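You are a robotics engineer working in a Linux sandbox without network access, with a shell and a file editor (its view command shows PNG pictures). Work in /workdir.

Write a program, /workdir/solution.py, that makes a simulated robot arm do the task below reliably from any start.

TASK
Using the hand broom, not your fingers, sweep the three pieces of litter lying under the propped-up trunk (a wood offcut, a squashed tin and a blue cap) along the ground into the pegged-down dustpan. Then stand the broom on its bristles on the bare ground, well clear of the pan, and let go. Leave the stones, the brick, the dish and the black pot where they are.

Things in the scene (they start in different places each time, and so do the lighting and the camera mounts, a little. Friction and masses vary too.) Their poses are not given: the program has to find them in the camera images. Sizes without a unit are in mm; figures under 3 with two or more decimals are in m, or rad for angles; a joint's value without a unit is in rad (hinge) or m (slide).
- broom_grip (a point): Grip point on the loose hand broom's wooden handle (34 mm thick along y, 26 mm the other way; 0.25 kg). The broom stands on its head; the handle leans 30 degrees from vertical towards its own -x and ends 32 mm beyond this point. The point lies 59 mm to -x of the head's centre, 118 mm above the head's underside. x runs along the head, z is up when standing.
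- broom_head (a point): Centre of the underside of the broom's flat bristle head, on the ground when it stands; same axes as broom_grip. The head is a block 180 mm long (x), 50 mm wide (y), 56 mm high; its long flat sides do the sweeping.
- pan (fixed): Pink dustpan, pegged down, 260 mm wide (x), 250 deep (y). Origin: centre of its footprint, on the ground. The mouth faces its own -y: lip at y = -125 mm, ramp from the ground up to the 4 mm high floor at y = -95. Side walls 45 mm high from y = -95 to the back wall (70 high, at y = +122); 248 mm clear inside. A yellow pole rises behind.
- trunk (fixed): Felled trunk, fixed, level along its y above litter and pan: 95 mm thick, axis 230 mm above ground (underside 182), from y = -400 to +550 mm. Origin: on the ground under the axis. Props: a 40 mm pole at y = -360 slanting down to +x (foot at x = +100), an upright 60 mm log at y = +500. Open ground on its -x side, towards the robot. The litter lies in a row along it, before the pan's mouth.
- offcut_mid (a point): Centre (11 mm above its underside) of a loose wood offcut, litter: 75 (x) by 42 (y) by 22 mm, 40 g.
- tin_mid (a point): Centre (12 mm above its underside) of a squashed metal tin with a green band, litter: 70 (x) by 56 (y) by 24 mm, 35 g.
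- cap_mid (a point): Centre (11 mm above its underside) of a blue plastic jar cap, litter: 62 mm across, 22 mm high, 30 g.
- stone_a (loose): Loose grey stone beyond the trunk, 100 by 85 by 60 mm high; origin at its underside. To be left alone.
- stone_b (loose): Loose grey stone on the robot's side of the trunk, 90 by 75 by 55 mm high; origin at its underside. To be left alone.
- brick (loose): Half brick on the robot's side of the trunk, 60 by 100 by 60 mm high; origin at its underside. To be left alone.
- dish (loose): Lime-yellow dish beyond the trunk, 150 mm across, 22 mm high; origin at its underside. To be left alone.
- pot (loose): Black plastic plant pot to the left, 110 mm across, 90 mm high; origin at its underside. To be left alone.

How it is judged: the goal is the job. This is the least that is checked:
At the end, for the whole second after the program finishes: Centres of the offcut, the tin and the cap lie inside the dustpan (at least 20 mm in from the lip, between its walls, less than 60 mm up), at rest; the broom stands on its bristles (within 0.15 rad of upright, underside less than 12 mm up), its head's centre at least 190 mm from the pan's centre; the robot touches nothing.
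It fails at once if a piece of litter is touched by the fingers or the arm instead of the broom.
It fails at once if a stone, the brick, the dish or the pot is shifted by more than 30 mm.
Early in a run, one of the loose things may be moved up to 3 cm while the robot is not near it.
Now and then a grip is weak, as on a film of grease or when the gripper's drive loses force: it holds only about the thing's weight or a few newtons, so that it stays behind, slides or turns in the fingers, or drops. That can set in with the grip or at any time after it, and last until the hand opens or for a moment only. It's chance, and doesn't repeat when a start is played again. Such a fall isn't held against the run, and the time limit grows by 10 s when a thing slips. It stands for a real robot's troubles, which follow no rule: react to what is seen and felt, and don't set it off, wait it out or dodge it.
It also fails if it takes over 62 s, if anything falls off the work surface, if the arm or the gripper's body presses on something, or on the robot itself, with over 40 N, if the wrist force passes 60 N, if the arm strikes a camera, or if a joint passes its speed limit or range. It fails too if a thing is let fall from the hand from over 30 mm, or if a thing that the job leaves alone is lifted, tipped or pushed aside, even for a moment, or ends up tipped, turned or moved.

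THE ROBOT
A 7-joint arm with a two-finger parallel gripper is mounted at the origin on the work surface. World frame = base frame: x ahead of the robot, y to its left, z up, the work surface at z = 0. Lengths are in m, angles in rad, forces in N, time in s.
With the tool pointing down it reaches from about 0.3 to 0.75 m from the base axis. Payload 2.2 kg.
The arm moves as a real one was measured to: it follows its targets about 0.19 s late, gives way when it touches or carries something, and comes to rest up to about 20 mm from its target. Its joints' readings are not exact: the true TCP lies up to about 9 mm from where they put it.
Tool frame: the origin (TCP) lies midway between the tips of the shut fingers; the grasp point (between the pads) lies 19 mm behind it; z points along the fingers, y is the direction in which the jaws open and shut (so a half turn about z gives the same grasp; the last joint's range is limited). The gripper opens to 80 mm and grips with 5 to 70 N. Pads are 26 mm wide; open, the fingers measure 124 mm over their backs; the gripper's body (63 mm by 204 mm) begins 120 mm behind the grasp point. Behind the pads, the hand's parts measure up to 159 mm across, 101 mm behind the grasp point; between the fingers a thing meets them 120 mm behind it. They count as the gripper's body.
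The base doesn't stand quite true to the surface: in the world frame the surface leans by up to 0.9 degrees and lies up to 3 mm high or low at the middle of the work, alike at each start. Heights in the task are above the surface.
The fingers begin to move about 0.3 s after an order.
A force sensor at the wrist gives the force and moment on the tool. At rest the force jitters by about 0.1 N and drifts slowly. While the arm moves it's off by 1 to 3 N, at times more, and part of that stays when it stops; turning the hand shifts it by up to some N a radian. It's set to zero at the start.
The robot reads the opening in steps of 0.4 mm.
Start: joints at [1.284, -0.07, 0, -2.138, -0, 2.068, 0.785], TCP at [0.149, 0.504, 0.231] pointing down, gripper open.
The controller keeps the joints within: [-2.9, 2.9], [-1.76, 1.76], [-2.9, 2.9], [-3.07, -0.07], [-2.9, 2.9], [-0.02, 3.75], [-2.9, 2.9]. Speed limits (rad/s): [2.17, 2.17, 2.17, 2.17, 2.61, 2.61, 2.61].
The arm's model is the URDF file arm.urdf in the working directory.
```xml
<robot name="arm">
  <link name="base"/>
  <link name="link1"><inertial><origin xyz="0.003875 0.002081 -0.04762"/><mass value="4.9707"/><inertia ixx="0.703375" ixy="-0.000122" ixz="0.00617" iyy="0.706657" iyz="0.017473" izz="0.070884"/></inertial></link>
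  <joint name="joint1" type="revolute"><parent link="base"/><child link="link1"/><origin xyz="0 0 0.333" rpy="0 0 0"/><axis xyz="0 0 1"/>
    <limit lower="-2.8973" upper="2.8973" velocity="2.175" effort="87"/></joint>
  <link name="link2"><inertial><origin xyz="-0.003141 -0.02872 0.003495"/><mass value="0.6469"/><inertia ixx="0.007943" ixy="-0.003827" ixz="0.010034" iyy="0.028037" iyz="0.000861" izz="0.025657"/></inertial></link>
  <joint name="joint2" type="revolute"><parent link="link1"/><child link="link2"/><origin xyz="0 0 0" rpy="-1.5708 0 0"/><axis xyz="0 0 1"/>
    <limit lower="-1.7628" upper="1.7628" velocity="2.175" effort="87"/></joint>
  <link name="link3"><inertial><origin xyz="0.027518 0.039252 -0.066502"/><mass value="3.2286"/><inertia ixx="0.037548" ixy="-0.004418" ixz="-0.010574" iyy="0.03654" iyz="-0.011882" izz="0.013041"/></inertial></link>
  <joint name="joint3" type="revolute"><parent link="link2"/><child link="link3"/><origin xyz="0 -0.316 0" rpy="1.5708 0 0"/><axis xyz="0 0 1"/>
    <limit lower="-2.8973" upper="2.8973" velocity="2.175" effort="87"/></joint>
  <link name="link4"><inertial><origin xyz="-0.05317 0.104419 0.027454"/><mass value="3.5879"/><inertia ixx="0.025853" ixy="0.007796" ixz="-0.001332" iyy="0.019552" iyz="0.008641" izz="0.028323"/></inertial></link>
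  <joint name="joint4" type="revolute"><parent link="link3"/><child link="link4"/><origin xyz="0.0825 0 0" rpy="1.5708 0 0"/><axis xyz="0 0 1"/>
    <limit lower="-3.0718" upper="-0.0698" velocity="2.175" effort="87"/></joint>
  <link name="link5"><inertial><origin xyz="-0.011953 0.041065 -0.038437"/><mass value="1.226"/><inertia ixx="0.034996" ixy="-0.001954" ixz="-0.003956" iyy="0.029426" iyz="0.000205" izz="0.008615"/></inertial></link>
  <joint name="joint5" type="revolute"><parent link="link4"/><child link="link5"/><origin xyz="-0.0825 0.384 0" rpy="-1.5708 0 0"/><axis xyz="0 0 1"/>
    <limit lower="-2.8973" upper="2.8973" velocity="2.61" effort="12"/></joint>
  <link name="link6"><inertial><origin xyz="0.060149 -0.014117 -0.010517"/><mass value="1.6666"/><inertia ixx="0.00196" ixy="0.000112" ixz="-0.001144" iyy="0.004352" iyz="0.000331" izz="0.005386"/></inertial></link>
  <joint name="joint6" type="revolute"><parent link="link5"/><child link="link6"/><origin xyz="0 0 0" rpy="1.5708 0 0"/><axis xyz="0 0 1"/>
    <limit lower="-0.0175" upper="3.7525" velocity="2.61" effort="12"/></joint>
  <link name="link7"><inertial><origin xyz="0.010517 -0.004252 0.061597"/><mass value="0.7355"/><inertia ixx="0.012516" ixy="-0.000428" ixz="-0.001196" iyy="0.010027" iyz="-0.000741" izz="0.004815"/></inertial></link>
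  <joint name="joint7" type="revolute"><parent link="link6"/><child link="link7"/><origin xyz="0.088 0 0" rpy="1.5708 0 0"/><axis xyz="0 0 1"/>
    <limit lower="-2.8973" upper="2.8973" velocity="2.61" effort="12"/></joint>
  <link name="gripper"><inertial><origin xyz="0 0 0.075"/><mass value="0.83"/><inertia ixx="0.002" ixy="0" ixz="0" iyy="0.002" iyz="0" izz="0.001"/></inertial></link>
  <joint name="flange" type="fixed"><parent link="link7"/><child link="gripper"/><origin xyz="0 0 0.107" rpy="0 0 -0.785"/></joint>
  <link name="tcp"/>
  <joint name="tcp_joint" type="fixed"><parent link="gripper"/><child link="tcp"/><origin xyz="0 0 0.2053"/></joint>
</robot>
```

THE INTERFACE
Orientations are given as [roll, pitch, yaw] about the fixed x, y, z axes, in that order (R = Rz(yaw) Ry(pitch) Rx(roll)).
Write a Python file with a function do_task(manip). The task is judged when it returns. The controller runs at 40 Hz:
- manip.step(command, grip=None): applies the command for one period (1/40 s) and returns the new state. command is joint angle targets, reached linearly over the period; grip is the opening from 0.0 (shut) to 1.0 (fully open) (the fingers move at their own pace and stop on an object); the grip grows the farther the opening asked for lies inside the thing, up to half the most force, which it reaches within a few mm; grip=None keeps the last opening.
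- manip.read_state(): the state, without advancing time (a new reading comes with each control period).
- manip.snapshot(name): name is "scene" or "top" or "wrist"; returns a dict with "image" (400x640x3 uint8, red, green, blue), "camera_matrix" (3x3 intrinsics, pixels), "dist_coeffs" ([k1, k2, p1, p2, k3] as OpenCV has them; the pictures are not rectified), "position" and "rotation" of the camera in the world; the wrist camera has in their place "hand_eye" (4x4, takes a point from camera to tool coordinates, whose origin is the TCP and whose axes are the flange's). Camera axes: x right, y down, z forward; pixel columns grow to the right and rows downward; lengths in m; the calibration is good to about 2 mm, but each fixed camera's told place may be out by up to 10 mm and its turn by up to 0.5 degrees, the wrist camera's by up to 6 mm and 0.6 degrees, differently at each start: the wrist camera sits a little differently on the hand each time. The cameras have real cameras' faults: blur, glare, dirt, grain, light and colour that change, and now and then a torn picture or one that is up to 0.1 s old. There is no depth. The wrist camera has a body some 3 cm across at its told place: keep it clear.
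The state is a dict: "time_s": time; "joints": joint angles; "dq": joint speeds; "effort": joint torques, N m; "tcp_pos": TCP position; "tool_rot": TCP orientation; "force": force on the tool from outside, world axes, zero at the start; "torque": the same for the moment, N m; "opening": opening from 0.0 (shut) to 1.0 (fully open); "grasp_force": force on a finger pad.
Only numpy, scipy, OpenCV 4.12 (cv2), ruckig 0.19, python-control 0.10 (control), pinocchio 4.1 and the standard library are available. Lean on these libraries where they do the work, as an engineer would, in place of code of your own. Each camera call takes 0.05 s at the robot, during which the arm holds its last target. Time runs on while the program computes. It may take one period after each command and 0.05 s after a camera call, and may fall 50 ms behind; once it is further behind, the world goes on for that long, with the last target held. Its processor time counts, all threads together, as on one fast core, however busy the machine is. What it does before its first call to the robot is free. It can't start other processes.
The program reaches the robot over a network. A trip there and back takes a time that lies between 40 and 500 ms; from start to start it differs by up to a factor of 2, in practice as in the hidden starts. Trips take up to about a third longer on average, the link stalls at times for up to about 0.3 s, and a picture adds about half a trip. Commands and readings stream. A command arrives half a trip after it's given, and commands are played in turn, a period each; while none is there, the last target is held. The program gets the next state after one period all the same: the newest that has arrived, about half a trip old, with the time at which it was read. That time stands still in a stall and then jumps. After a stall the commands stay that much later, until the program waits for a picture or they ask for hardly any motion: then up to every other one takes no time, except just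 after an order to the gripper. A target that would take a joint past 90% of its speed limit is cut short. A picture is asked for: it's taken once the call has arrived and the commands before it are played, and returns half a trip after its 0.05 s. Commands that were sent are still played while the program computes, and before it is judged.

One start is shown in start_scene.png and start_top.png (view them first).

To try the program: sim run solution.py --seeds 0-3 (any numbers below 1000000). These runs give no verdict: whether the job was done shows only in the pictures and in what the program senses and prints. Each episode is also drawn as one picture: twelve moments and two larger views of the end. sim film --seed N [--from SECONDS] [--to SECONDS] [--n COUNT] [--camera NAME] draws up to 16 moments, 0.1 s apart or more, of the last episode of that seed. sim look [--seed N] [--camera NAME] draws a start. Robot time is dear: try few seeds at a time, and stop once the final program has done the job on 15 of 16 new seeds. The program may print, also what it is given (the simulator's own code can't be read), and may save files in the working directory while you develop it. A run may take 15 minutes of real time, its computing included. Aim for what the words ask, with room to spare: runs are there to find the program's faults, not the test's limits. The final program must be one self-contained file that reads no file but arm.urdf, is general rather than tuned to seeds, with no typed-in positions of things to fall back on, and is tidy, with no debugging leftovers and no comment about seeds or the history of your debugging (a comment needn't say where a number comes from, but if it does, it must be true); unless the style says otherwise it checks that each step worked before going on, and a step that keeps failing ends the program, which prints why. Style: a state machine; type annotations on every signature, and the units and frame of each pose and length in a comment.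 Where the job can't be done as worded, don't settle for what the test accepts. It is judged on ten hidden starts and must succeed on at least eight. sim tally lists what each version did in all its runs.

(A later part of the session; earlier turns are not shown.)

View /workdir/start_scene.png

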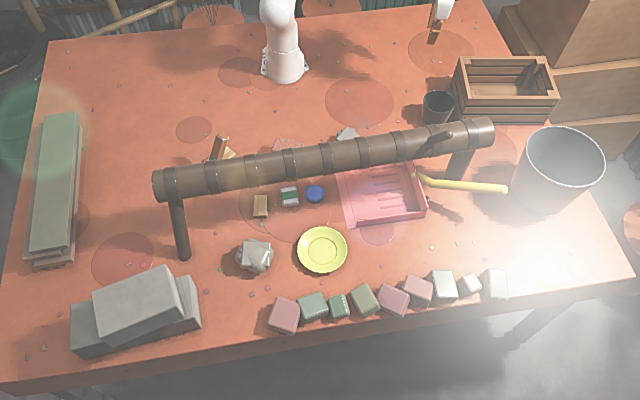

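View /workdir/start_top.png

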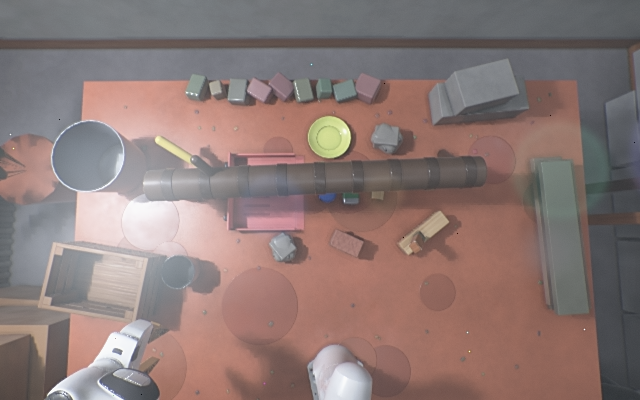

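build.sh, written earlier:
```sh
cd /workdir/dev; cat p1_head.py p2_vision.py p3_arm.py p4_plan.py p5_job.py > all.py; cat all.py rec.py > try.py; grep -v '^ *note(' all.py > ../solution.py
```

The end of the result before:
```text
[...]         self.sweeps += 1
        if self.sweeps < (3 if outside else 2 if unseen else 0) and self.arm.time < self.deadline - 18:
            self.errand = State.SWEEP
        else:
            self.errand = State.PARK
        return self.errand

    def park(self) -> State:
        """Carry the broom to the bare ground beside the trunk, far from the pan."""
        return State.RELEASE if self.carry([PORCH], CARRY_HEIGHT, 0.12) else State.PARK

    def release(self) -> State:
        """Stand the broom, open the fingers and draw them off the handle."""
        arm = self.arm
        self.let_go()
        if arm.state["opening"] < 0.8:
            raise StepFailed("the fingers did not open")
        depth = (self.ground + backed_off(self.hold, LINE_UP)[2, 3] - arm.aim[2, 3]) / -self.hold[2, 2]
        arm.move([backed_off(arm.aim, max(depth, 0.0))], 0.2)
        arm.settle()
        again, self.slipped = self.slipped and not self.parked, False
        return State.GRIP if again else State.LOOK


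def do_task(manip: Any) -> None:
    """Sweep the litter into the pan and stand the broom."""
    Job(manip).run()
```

```bash
cd /workdir && cat dev/build.sh && cat dev/p1_head.py dev/p2_vision.py
```

```bash
cd /workdir && cat dev/p3_arm.py dev/p4_plan.py
```

```bash
cd /workdir && cat dev/p5_job.py; sim tally
```

```text
cd /workdir/dev; cat p1_head.py p2_vision.py p3_arm.py p4_plan.py p5_job.py > all.py; cat all.py rec.py > try.py; grep -v '^ *note(' all.py > ../solution.py
"""Sweep three pieces of litter from under a trunk into a dustpan with a hand broom.

Units: lengths in m, angles in rad, forces in N, times in s, picture coordinates in pixels.
Frames: "world" is the robot's base frame; "tool" has its origin at the TCP; "trunk", "pan" and
"broom" (origin: centre of the head's underside) are as in the task's description.
A flat pose is an array [x, y, yaw] on the ground; a transform is a 4x4 matrix.
"""
from __future__ import annotations

import contextlib
import itertools
from collections import Counter, deque
from dataclasses import dataclass
from enum import Enum, auto
from pathlib import Path
from typing import Any, Callable, Sequence

import cv2
import numpy as np
import pinocchio as pin
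from scipy.ndimage import uniform_filter1d
from scipy.spatial.transform import Rotation

Array = np.ndarray

# Sizes of the things, m, each in its own frame.
HEAD_HALF = np.array([0.090, 0.025])        # half length and half width of the broom's head
HEAD_HEIGHT = 0.056
GRIP_POINT = np.array([-0.059, 0.0, 0.118])
HANDLE_LEAN = np.radians(30.0)              # rad from vertical, towards the broom's -x
HANDLE_AXIS = np.array([-np.sin(HANDLE_LEAN), 0.0, np.cos(HANDLE_LEAN)])
HANDLE_HALF = np.array([0.013, 0.017])      # half thickness across, and along y
HANDLE_END = 0.032                          # beyond the grip point
TRUNK_RADIUS = 0.0475
TRUNK_HEIGHT = 0.230                        # of its axis
TRUNK_ENDS = (-0.400, 0.550)                # y
PROP_Y = -0.360                             # the slanting pole
PAN_LIP_Y = -0.125
PAN_FLOOR_Y = -0.095                        # where the ramp ends and the side walls begin
PAN_BACK_Y = 0.122
PAN_HALF_INSIDE = 0.124
PAN_HALF_OUTSIDE = 0.130
LITTER_HEIGHT = 0.022
BRICK_HALF = np.array([0.030, 0.050])
BRICK_HEIGHT = 0.060


class StepFailed(Exception):
    """A step of the job did not work."""


# ---------------------------------------------------------------- geometry

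def transform(pose: Sequence[float], z: float = 0.0) -> Array:
    """Transform of an upright thing at a flat pose, with its origin at height z (m)."""
    c, s = np.cos(pose[2]), np.sin(pose[2])
    return np.array([[c, -s, 0, pose[0]], [s, c, 0, pose[1]], [0, 0, 1, z], [0, 0, 0, 1.0]])


def flat(frame: Array) -> Array:
    """Flat pose of a transform."""
    return np.array([frame[0, 3], frame[1, 3], np.arctan2(frame[1, 0], frame[0, 0])])


def compose(frame: Sequence[float], local: Sequence[float]) -> Array:
    """A flat pose given in `frame`, expressed in that frame's parent."""
    return flat(transform(frame) @ transform(local))


def relative(frame: Sequence[float], pose: Sequence[float]) -> Array:
    """A flat pose given in the parent of `frame`, expressed in `frame`."""
    return flat(np.linalg.inv(transform(frame)) @ transform(pose))


def apply(frame: Array, points: Array) -> Array:
    """Points (..., 3), m, moved by a transform."""
    return points @ frame[:3, :3].T + frame[:3, 3]


def grid(*axes: Sequence[float]) -> Array:
    """All combinations of the axes' values, one to a row."""
    return np.stack(np.meshgrid(*axes, indexing="ij"), axis=-1).reshape(-1, len(axes))


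# ---------------------------------------------------------------- pictures

class View:
    """An undistorted picture, with the camera's transform (camera to world)."""

    def __init__(self, shots: Sequence[dict[str, Any]], tool: Array | None = None) -> None:
        """Merge the shots of one camera; `tool` (tool to world) is needed for the wrist camera."""
        shot = shots[0]
        images = [s["image"] for s in shots]
        image = images[0] if len(images) < 3 else np.maximum(
            np.minimum(images[0], images[1]), np.minimum(np.maximum(images[0], images[1]), images[2]))
        self.matrix = np.asarray(shot["camera_matrix"], float)
        self.image = cv2.undistort(image, self.matrix, np.asarray(shot["dist_coeffs"], float)).astype(np.float32)
        if tool is None:
            self.camera = np.eye(4)
            self.camera[:3, :3] = Rotation.from_euler("xyz", shot["rotation"]).as_matrix()
            self.camera[:3, 3] = shot["position"]
        else:
            self.camera = tool @ shot["hand_eye"]
        pixels = self.image[100:300:4, 100:540:4].reshape(-1, 3)
        self.ground = np.median(pixels[np.argsort(pixels[:, 2] - pixels[:, 0])[:len(pixels) // 2]], axis=0)
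        self._edges: dict[float, Array] = {}

    @property
    def eye(self) -> Array:
        """The camera's place, m, world."""
        return self.camera[:3, 3]

    @property
    def projection(self) -> Array:
        """3x4 matrix from world points (m) to pixels."""
        return self.matrix @ np.linalg.inv(self.camera)[:3]

    def pixels(self, points: Array) -> Array:
        """Picture coordinates (n, 2) of world points (n, 3), m."""
        rays = np.c_[points, np.ones(len(points))] @ self.projection.T
        return rays[:, :2] / rays[:, 2:]

    def cast(self, frame: Array, points: Array, z: float) -> Array:
        """Where points (n, 3) appear on the plane at height z: (n, 2); all in m, in `frame` (to world)."""
        eye = apply(np.linalg.inv(frame), self.eye)
        return eye[:2] + (points[:, :2] - eye[:2]) * ((eye[2] - z) / (eye[2] - points[:, 2:]))

    def edges(self, blur: float) -> Array:
        """The picture's edge field, blurred by `blur` pixels."""
        if blur not in self._edges:
            self._edges[blur] = cv2.GaussianBlur(self.edges(0.0), (0, 0), blur) if blur else edge_field(self.image)
        return self._edges[blur]

    def plan(self, frame: Array, low: Sequence[float], high: Sequence[float], cell: float) -> Array:
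        """The plane z = 0 of `frame` (to world) from `low` to `high` (x, y in m), `cell` m a pixel.

        Columns run along the frame's x and rows along its y."""
        size = np.round((np.asarray(high) - low) / cell).astype(int) + 1
        to_plane = np.array([[cell, 0, low[0]], [0, cell, low[1]], [0, 0, 0], [0, 0, 1]])
        return cv2.warpPerspective(self.image, self.projection @ frame @ to_plane, tuple(size),
                                   flags=cv2.INTER_LINEAR | cv2.WARP_INVERSE_MAP, borderMode=cv2.BORDER_REPLICATE)


def edge_field(image: Array) -> Array:
    """Edge strength times (cos, sin) of twice the edge normal's angle, for each pixel.

    Brightness and two colour differences each count against their own noise, and the sum against
    the contrast nearby, so that the field changes little with light, glare and grain."""
    opponent = np.array([[1, 1, 1], [1, -1, 0], [1, 1, -2]], np.float32) / 3
    smooth = cv2.GaussianBlur(cv2.transform(image, opponent), (0, 0), 1.0)
    gx, gy = cv2.Sobel(smooth, -1, 1, 0), cv2.Sobel(smooth, -1, 0, 1)
    noise = np.median(np.abs(gx[::4, ::4]) + np.abs(gy[::4, ::4]), axis=(0, 1)) + [3.0, 1.0, 1.5]
    weights = (1 / noise ** 2).astype(np.float32)[None]
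    xx, yy, xy = (cv2.transform(a * b, weights) for a, b in ((gx, gx), (gy, gy), (gx, gy)))
    contrast = 2 * cv2.GaussianBlur(xx + yy, (0, 0), 2.5) + 6.0
    return cv2.merge([(xx - yy) / contrast, 2 * xy / contrast])


def blank(mask: Array, pixels: Array) -> None:
    """Zero a mask inside the convex hull of some picture coordinates (n, 2)."""
    cv2.fillConvexPoly(mask, cv2.convexHull(np.round(pixels).astype(np.int32)), 0)


def tint(image: Array, ground: Array) -> Array:
    """How far each pixel leans to yellow-green (+) or pink-blue (-) from the ground's colour.

    Shade and white glare on the ground both give zero."""
    red, green, blue = ground
    share = np.clip((green - blue) / max(red - blue, 1.0), 0.0, 0.6)
    return excess(image, (-share, 1, share - 1))


def excess(image: Array, weights: Sequence[float]) -> Array:
    """A weighted sum of each pixel's red, green and blue, as a share of its brightness."""
    return (image @ np.array(weights, np.float32)) / (image.mean(axis=2) + 40)


# ---------------------------------------------------------------- fitting outlines

def outline(*lines: Sequence[Sequence[float]], spacing: float = 0.008) -> Array:
    """Short strokes (n, 2, 3) along polylines, about `spacing` m apart."""
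    strokes = []
    for line in lines:
        for a, b in itertools.pairwise(np.asarray(line, float)):
            length = np.linalg.norm(b - a)
            count = max(1, round(length / spacing))
            starts = a + (np.arange(count)[:, None] + 0.5) / count * (b - a)
            strokes.append(np.stack([starts, starts + 0.001 * (b - a) / length], axis=1))
    return np.concatenate(strokes)


def rectangle(half: Sequence[float], z: float) -> Array:
    """Closed polyline of a level rectangle with these half sizes at height z, m."""
    return np.array([(sx * half[0], sy * half[1], z) for sx, sy in ((1, 1), (-1, 1), (-1, -1), (1, -1), (1, 1))])


def circle(radius: float, z: float) -> Array:
    """Closed polyline of a level circle at height z, m."""
    angles = np.linspace(0, 2 * np.pi, 25)
    return np.column_stack([radius * np.cos(angles), radius * np.sin(angles), np.full(25, z)])


def edge_scores(view: View, strokes: Array, frames: Array, blur: float) -> Array:
    """Agreement (about -1 to 1) of each stroke with the picture's edges, for each of the
    transforms `frames` (n, 4, 4; the strokes' frame to world)."""
    points = np.c_[strokes.reshape(-1, 3), np.ones(2 * len(strokes))].astype(np.float32)
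    pixels = (view.projection @ frames).astype(np.float32) @ points.T
    u, v = pixels[:, 0] / pixels[:, 2], pixels[:, 1] / pixels[:, 2]
    du, dv = u[:, 1::2] - u[:, ::2], v[:, 1::2] - v[:, ::2]
    field = cv2.remap(view.edges(blur), u[:, ::2].copy(), v[:, ::2].copy(), cv2.INTER_LINEAR)
    return (field[..., 0] * (dv * dv - du * du) - field[..., 1] * 2 * du * dv) / (du * du + dv * dv + 1e-9)


def upright(poses: Array, z: float = 0.0) -> Array:
    """Transforms (n, 4, 4) of flat poses (n, 3) at height z, m."""
    frames = np.tile(transform((0, 0, 0), z), (len(poses), 1, 1))
    frames[:, 0, 0] = frames[:, 1, 1] = np.cos(poses[:, 2])
    frames[:, 1, 0] = np.sin(poses[:, 2])
    frames[:, 0, 1] = -frames[:, 1, 0]
    frames[:, :2, 3] = poses[:, :2]
    return frames


def best_fit(view: View, strokes: Array, frames: Array, blur: float) -> tuple[Array, float]:
    """The one of `frames` (to world) at which the strokes agree best with the picture, and its score."""
    scores = np.concatenate([edge_scores(view, strokes, frames[i:i + 2000], blur).mean(axis=1)
                             for i in range(0, len(frames), 2000)])
    return frames[scores.argmax()], float(scores.max())


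def refine(view: View, strokes: Array, frame: Array, reach: Sequence[float], blur: float) -> tuple[Array, float]:
    """Search around `frame` (to world) by up to `reach` (x, y in m, yaw in rad; its own axes), coarse to fine."""
    offsets = grid(*(np.linspace(-r, r, 9 if r else 1) for r in reach))
    score = 0.0
    for scale in (1.0, 0.35, 0.12):
        frame, score = best_fit(view, strokes, frame @ upright(offsets * scale), blur if scale == 1.0 else 0.0)
    return frame, score


def behind_trunk(view: View, points: Array, trunk: Array) -> Array:
    """For each point (m, world), whether the line of sight to it meets or grazes the trunk (flat pose, world)."""
    to_trunk = np.linalg.inv(transform(trunk, TRUNK_HEIGHT))
    eye = apply(to_trunk, view.eye)
    rays = apply(to_trunk, points) - eye
    nearest = eye - rays * ((rays[:, ::2] @ eye[::2]) / (rays[:, ::2] ** 2).sum(axis=1))[:, None]
    return (np.hypot(nearest[:, 0], nearest[:, 2]) < TRUNK_RADIUS + 0.010) & (nearest[:, 1] > TRUNK_ENDS[0] - 0.02)


def clear_of_trunk(view: View, strokes: Array, frame: Array, trunk: Array) -> Array:
    """The strokes (in `frame`, to world) that the trunk (flat pose, world) does not hide."""
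    return strokes[~behind_trunk(view, apply(frame, strokes[:, 0]), trunk)]


# ---------------------------------------------------------------- finding the things

def trunk_outline(eye: Array, spacing: float = 0.02) -> tuple[Array, Array]:
    """Strokes of the trunk's two sides, `spacing` m apart, and of its ends, seen from `eye` (m, trunk frame)."""
    towards = np.arctan2(eye[2] - TRUNK_HEIGHT, eye[0])
    half = np.arccos(TRUNK_RADIUS / np.hypot(eye[0], eye[2] - TRUNK_HEIGHT))
    arc = [(TRUNK_RADIUS * np.cos(a), TRUNK_HEIGHT + TRUNK_RADIUS * np.sin(a))
           for a in np.linspace(towards - half, towards + half, 15)]
    sides = outline(*([(x, y, z) for y in TRUNK_ENDS] for x, z in (arc[0], arc[-1])), spacing=spacing)
    return sides, outline(*([(x, y, z) for x, z in arc[1:-1]] for y in TRUNK_ENDS))


def agreed_peaks(scores: Sequence[Array], slack: Sequence[int]) -> list[int]:
    """Flat index of a peak in each camera's scores, all within `slack` cells of one place."""
    window = np.ones([2 * n + 1 for n in slack], np.uint8)
    total = sum(cv2.dilate(score, window) for score in scores) + 0.01 * sum(scores)
    near = cv2.dilate((total == total.max()).astype(np.uint8), window) > 0
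    return [int(np.where(near, score, -np.inf).argmax()) for score in scores]


def find_trunk(views: Sequence[View]) -> list[tuple[Array, float]]:
    """The trunk's flat pose (world, as each fixed camera has it) and each fit's score."""
    xs, yaws, ys = np.arange(0.40, 0.85, 0.006), np.arange(-0.40, 0.40, 0.012), np.arange(-0.25, 0.25, 0.002)
    crossing, along = upright(grid(xs, [0.0], yaws)), upright(grid([0.0], ys, [0.0]))
    scores = [edge_scores(view, trunk_outline(view.eye - [xs.mean(), 0, 0])[0][::2], crossing, 1.5)
              .mean(axis=1).reshape(len(xs), -1) for view in views]
    frames = [crossing[peak] for peak in agreed_peaks(scores, (4, 3))]
    shapes = [trunk_outline(apply(np.linalg.inv(frame), view.eye)) for view, frame in zip(views, frames)]
    frames = [refine(view, sides, frame, (0.008, 0.0, 0.02), 1.0)[0]
              for view, (sides, _), frame in zip(views, shapes, frames)]
    scores = [edge_scores(view, ends, frame @ along, 1.0).mean(axis=1, keepdims=True)
              for view, (_, ends), frame in zip(views, shapes, frames)]
    fits = [refine(view, np.concatenate(shape), frame @ along[peak], (0.003, 0.004, 0.006), 0.0)
            for view, shape, frame, peak in zip(views, shapes, frames, agreed_peaks(scores, (9, 0)))]
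    return [(flat(frame), score) for frame, score in fits]


def find_trunk_closely(view: View, guess: Array, tool: Array) -> tuple[Array, float]:
    """The trunk's flat pose, shifted sideways from `guess` to where a wrist picture shows it, and the fit's score.

    The flat poses are in the world frame; `tool` is the open hand's transform to it."""
    clear = np.ones(view.image.shape[:2], np.uint8)
    for side in (-1, 1):
        finger = np.r_[grid((-0.013, 0.016), [0.037], (0.003, -0.11)), grid([0.016], [0.068], (-0.05, -0.11))]
< truncated lines 299-313 >
..._HALF_INSIDE, PAN_BACK_Y + 0.003
    lines = [[(-wide, PAN_FLOOR_Y, 0), (-wide, PAN_LIP_Y, 0), (wide, PAN_LIP_Y, 0), (wide, PAN_FLOOR_Y, 0)],
             [(-wide, back, 0.070), (wide, back, 0.070)],
             [(-inner, back - 0.006, 0.004), (inner, back - 0.006, 0.004)]]
    for side in (-1, 1):
        foot = (side * wide, 0.0) if side * eye[0] > wide else (side * inner, 0.004)
        lines += [[(x, PAN_FLOOR_Y, z), (x, back, z)] for x, z in (foot, (side * (wide + inner) / 2, 0.045))]
    return outline(*lines)


def find_pan(view: View, trunk: Array) -> tuple[Array, float]:
    """The pan's flat pose in the trunk's frame, and the fit's score; `trunk` is this view's, world."""
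    under = transform(trunk)
    middle = under @ transform((0, TRUNK_ENDS[1] / 2, 0))
    strokes = clear_of_trunk(view, pan_outline(apply(np.linalg.inv(middle), view.eye)), middle, trunk)
    poses = grid(np.arange(-0.04, 0.041, 0.004), np.arange(0.1, 0.45, 0.004), [0.0])
    frame, _ = best_fit(view, strokes, under @ upright(poses), 1.0)
    frame, score = refine(view, strokes, frame, (0.006, 0.006, 0.06), 1.0)
    return relative(trunk, flat(frame)), score


def handle_point(along: float, across: float, y: float) -> Array:
    """A point of the handle (m, broom frame), `along` its axis from the grip point."""
    normal = np.array([HANDLE_AXIS[2], 0.0, -HANDLE_AXIS[0]])
    return GRIP_POINT + along * HANDLE_AXIS + across * normal + [0.0, y, 0.0]


def broom_outline() -> Array:
    """Strokes of the top of the broom's head and of its handle, broom frame."""
    end = [handle_point(HANDLE_END, x, y) for x, y, _ in rectangle(HANDLE_HALF, 0.0)]
    sides = [[handle_point(along, HANDLE_HALF[0], y) for along in (-0.05, HANDLE_END)]
             for y in (-HANDLE_HALF[1], HANDLE_HALF[1])]
    return np.concatenate([outline(rectangle(HEAD_HALF, HEAD_HEIGHT), *sides, spacing=0.006),
                           outline(end, spacing=0.004)])


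def box_kernel(half: Sequence[float], yaw: float, cell: float, size: int) -> Array:
    """Averaging kernel, `size` pixels a side, over a turned rectangle (m); one half size gives a disc."""
    x, y = (np.mgrid[:size, :size][::-1] - size // 2) * cell
    along, across = x * np.cos(yaw) + y * np.sin(yaw), y * np.cos(yaw) - x * np.sin(yaw)
    outside = np.hypot(x, y) - half[0] if len(half) == 1 else np.maximum(abs(along) - half[0], abs(across) - half[1])
    kernel = np.clip(0.5 - outside / cell, 0, 1).astype(np.float32)
    return kernel / kernel.sum()


def patch_scores(feature: Array, half: Sequence[float], yaw: float, cell: float) -> Array:
    """For each pixel, how much a patch of this size (m) centred there exceeds its surround."""
    wider = np.asarray(half) + 0.014
    size = 2 * int(np.linalg.norm(wider) / cell) + 3
    inner, outer = box_kernel(half, yaw, cell, size), box_kernel(wider, yaw, cell, size)
    ring = np.maximum(outer / outer.max() - inner / inner.max(), 0)
    return cv2.filter2D(feature, -1, inner - ring / ring.sum(), borderType=cv2.BORDER_REPLICATE)


def patches(feature: Array, half: Sequence[float], low: Sequence[float], cell: float,
            count: int = 1) -> list[tuple[Array, float]]:
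    """The `count` best patches of a plan's feature: flat pose in the plan's frame, and contrast."""
    yaws = np.arange(0, np.pi, np.pi / 16) if len(half) == 2 else [0.0]
    scores = np.array([patch_scores(feature, half, yaw, cell) for yaw in yaws])
    best, found = scores.max(axis=0), []
    for _ in range(count):
        row, col = np.unravel_index(best.argmax(), best.shape)
        pose = np.array([low[0] + col * cell, low[1] + row * cell, yaws[scores[:, row, col].argmax()]])
        found.append((pose, float(best[row, col])))
        cv2.circle(best, (int(col), int(row)), int(1.5 * max(half) / cell), -np.inf, -1)
    return found


def bare_head_tint(view: View, frame: Array) -> float:
    """Mean tint of the head's top where the darker handle would not hide it, for a broom at `frame` (to world)."""
    cell = 0.004
    low, high = 0.006 - HEAD_HALF, HEAD_HALF - 0.006
    plan = view.plan(frame @ transform((0, 0, 0), HEAD_HEIGHT), low, high, cell)
    handle = np.array([handle_point(along, x, y) for along in (-0.07, HANDLE_END)
                       for x, y, _ in rectangle(HANDLE_HALF, 0.0)])
    bare = np.ones(plan.shape[:2], np.uint8)
    blank(bare, (view.cast(frame, handle, HEAD_HEIGHT) - low) / cell)
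    return float(tint(plan, view.ground)[bare > 0].mean())


def find_broom(view: View, trunk: Array) -> tuple[Array, float]:
    """The standing broom's flat pose (world, as this fixed camera has it) and the fit's score."""
    low, high, cell = (-0.40, -0.68), (0.0, 0.1), 0.004
    plan = view.plan(transform(trunk, HEAD_HEIGHT), low, high, cell)
    head = outline(rectangle(HEAD_HALF, HEAD_HEIGHT), spacing=0.006)
    fits = []
    for pose, contrast in patches(np.clip(tint(plan, view.ground), -0.05, 0.15), HEAD_HALF, low, cell, 4):
        frame = transform(compose(trunk, pose))
        strokes = clear_of_trunk(view, head, frame, trunk)
        if len(strokes) > len(head) / 2:
            frame, score = refine(view, strokes, frame, (0.02, 0.008, 0.14), 1.0)
            fits.append((score * len(strokes) / len(head) + 2 * contrast, frame, score))
    if not fits:
        raise StepFailed("the broom is not in sight")
    _, frame, score = max(fits, key=lambda fit: fit[0])
    # When the picture hardly tells which end the handle is at, the one nearer the robot is looked at first.
    frame = max((frame, frame @ transform((0, 0, np.pi))),
                key=lambda either: bare_head_tint(view, either) + 0.005 * (either[:2, 0] @ either[:2, 3] > 0))
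    return flat(frame), score


def find_broom_closely(view: View, guesses: Sequence[Array], trunk: Array, reach: float) -> tuple[Array, float]:
    """The standing broom's flat pose within `reach` m of one of `guesses` in a wrist picture, and the fit's score.

    The flat poses are in the world frame."""
    steps = np.linspace(-reach, reach, 2 * int(reach / 0.0045) + 1)
    nearby = upright(grid(steps, steps, np.linspace(-5 * reach, 5 * reach, 2 * int(reach / 0.012) + 1)))
    fits = [(0.0, guesses[0], 0.0)]
    for guess in guesses:
        strokes = clear_of_trunk(view, broom_outline(), transform(guess), trunk)
        if len(strokes) > 30:
            frame, _ = best_fit(view, strokes[::2], transform(guess) @ nearby, 2.0)
            frame, score = refine(view, strokes, frame, (0.006, 0.004, 0.05), 1.0)
            fits.append((score * len(strokes), flat(frame), score))
    return max(fits, key=lambda fit: fit[0])[1:]


def find_toe(view: View, guess: Array, trunk: Array) -> tuple[Array, float]:
    """The flat pose near `guess` of the broom on the ground under the trunk, seen from beyond the trunk,
    and the fit's score. The flat poses are in the world frame, as this camera has it."""
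    length, width = HEAD_HALF
    frame = transform(guess)
    bristles = [[(length, y, 0.002), (length, y, 0.034)] for y in np.linspace(-0.8 * width, 0.8 * width, 5)]
    strokes = np.concatenate([
        clear_of_trunk(view, outline(rectangle(HEAD_HALF, HEAD_HEIGHT)), frame, trunk),
        outline([(length, -width, 0), (length, width, 0)], *bristles)])
    steps = np.arange(-0.036, 0.037, 0.002)
    frames = frame @ upright(grid(steps, steps, (-0.04, 0.0, 0.04)))
    # The toe's face is yellow right down to the ground, and the ground before it is not.
    face = grid([length], np.linspace(-0.02, 0.02, 7), np.linspace(0.004, 0.03, 4))
    before = grid(np.linspace(length + 0.004, length + 0.016, 4), np.linspace(-0.02, 0.02, 7), [0.0])
    yellow = tint(view.image, view.ground)
    pixels = (view.projection @ frames @ np.c_[np.r_[face, before], np.ones(2 * len(face))].T).astype(np.float32)
    samples = cv2.remap(yellow, pixels[:, 0] / pixels[:, 2], pixels[:, 1] / pixels[:, 2], cv2.INTER_LINEAR)
    contrasts = samples[:, :len(face)].mean(axis=1) - samples[:, len(face):].mean(axis=1)
    scores = edge_scores(view, strokes, frames, 0.0).mean(axis=1)
    best = (scores + 0.25 * contrasts / max(contrasts.max(), 0.03)).argmax()
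    return flat(frames[best]), float(scores[best])


def handle_profiles(view: View, broom: Array, trunk: Array) -> list[Array]:
    """Strength of the crosswise edges, row by row, around the held handle's end and around its root in a wrist
    picture; NaN where the trunk (flat pose, world) may hide it. `broom` is the broom as gripped, to world."""
    crosswise = np.maximum(-view.edges(0.0)[..., 0], 0)
    profiles = []
    for along, count in ((HANDLE_END, 140), (-0.065, 110)):
        (u, v), = view.pixels(apply(broom, handle_point(along, 0.0, 0.0)[None]))
        profile = cv2.getRectSubPix(crosswise, (25, count), (float(u), float(v))).mean(axis=1)
        rays = grid([u], v + np.arange(count) - count / 2, [1.0]) @ np.linalg.inv(view.matrix).T
        profile[behind_trunk(view, apply(view.camera, rays), trunk)] = np.nan
        profiles.append(profile)
    return profiles


def has_slipped(before: Sequence[Array], now: Sequence[Array]) -> bool:
    """Whether what is visible of the handle's profiles has shifted by over a few pixels, or no longer matches."""
    reach, slack, kept = 20, 3, []
    for old, new in zip(before, now):
        visible = ~np.isnan(old + new)
        old, new = old[visible], new[visible]
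        if len(old) < 2 * reach or old[2 * slack:-2 * slack].max() < 0.5:
            continue
        match = cv2.matchTemplate(np.pad(new, reach)[:, None], old[:, None], cv2.TM_CCOEFF_NORMED).ravel()
        kept.append(match[reach - slack:reach + slack + 1].max())
        if match.max() > max(0.5, kept[-1] + 0.1):
            return True
    return bool(max(kept, default=1.0) < 0.4)


@dataclass(frozen=True)
class Piece:
    """What a piece of litter looks like."""
    name: str
    colour: Callable[[Array, Array], Array]     # high on the piece, given a picture and the ground's colour
    patch: tuple[float, ...]                    # m: radius, or half sizes, of the part with that colour
    rim: Array                                  # m: polyline around its top, its own frame


LITTER = (
    Piece("cap", lambda image, _: excess(image, (-1, 0, 1)), (0.031,), circle(0.030, LITTER_HEIGHT)),
    Piece("tin", lambda image, _: excess(image, (-3, 4, -1)), (0.020,), rectangle((0.035, 0.027), LITTER_HEIGHT)),
    Piece("offcut", lambda image, ground: tint(image, ground) + excess(image, (-0.3, 0.3, 0)), (0.0375, 0.021),
          rectangle((0.0375, 0.021), LITTER_HEIGHT)))


def find_litter(view: View, trunk: Array, pan: Array, obstacles: Sequence[Array],
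                broom: Array | None) -> dict[str, tuple[Array, float]]:
    """Centre (x, y in m, trunk frame) and score of each piece seen in the lane or the pan.

    `trunk` is this view's flat pose, world. The flat poses `pan` and `broom` (if that is under the trunk)
    and the `obstacles` (x, y, radius in m) are in the trunk's frame."""
    under, cell = transform(trunk), 0.003
    low, high = np.array([-0.15, -0.30]), np.array([0.15, pan[1] + PAN_BACK_Y - 0.008])
    plan = cv2.GaussianBlur(view.plan(transform(trunk, LITTER_HEIGHT), low, high, cell), (0, 0), 0.8)
    free = np.ones(plan.shape[:2], np.uint8)
    girth = circle(TRUNK_RADIUS + 0.005, 0.0)
    hiding = [np.array([(x, y, TRUNK_HEIGHT + z) for x, z, _ in girth for y in TRUNK_ENDS])]
    hiding += [circle(radius + 0.008, LITTER_HEIGHT) + [x, y, 0] for x, y, radius in obstacles]
    if broom is not None:
        head = np.r_[rectangle(HEAD_HALF + [0.008, 0.003], 0.0), rectangle(HEAD_HALF + [0.008, 0.003], 0.065)]
        hiding.append(apply(transform(broom), head))
    for points in hiding:
        blank(free, (view.cast(under, points, LITTER_HEIGHT) - low) / cell)
    turns = grid(np.linspace(-0.012, 0.012, 7), np.linspace(-0.012, 0.012, 7), np.arange(0, np.pi, np.pi / 16))
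    found = {}
    for piece in LITTER:
        colour = piece.colour(plan, view.ground)
        candidates = patches(np.where(free, colour, np.median(colour[free > 0])), piece.patch, low, cell, 5)
        fits = []
        for pose, contrast in candidates:
            strokes = clear_of_trunk(view, outline(piece.rim), under @ transform((*pose[:2], 0)), trunk)
            if len(strokes) >= 8 and contrast > 0.25 * candidates[0][1]:
                frame, score = best_fit(view, strokes, under @ transform((*pose[:2], 0)) @ upright(turns), 0.0)
                fits.append((score + 0.7 * contrast / candidates[0][1], relative(trunk, flat(frame))[:2], score))
        if fits:
            _, centre, score = max(fits, key=lambda fit: fit[0])
            found[piece.name] = (centre, score)
            blank(free, (circle(0.033, 0.0)[:, :2] + centre - low) / cell)
    return found


def find_round(view: View, trunk: Array, colour: Callable[[Array, Array], Array], radius: float, z: float,
               xs: Sequence[float]) -> tuple[Array, float]:
    """A roundish thing beside the lane, between `xs` (m, trunk frame): (x, y, radius in m), and its contrast.

    `trunk` is this view's flat pose, world, and z (m) the height at which the thing is widest."""
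    cell = 0.004
    border = round((radius + 0.016) / cell)
    low = np.array([xs[0], -0.28])
    plan = view.plan(transform(trunk, z), low - border * cell, np.array([xs[1], 0.28]) + border * cell, cell)
    scores = patch_scores(colour(plan, view.ground), (radius,), 0.0, cell)[border:-border, border:-border]
    _, contrast, _, pixel = cv2.minMaxLoc(scores)
    return np.array([*(low + cell * np.array(pixel)), radius]), contrast


def greyness(image: Array, ground: Array) -> Array:
    """High where a pixel is neither red like the ground nor tinted."""
    return excess(image, (-1, 1, 0)) - 2 * abs(tint(image, ground))


def far_obstacles(view: View, trunk: Array) -> list[Array]:
    """Discs (x, y, radius in m, trunk frame) over the dish and the stone beyond the trunk."""
    return [find_round(view, trunk, tint, 0.075, 0.022, (TRUNK_RADIUS + 0.075, 0.26))[0],
            find_round(view, trunk, greyness, 0.052, 0.035, (TRUNK_RADIUS + 0.052, 0.23))[0] + [0, 0, 0.006]]


def near_obstacles(view: View, trunk: Array) -> list[Array]:
    """Discs (x, y, radius in m, trunk frame) over the stone and the brick on the robot's side, if seen."""
    stone, contrast = find_round(view, trunk, greyness, 0.047, 0.035, (-0.28, -0.12))
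    discs = [stone + [0, 0, 0.005]] if contrast > 0.1 else []
    strokes = outline(rectangle(BRICK_HALF, BRICK_HEIGHT))
    poses = grid(np.arange(-0.26, -0.13, 0.006), np.arange(-0.13, 0.13, 0.006), np.arange(0, np.pi, np.pi / 14))
    frame, _ = best_fit(view, strokes, transform(trunk) @ upright(poses), 1.0)
    frame, score = refine(view, strokes, frame, (0.006, 0.006, 0.15), 0.0)
    if score > 0.55:
        brick = relative(trunk, flat(frame))
        discs += [np.array([*compose(brick, (0, y, 0))[:2], 0.036]) for y in (-0.03, 0.03)]
    return discs
```

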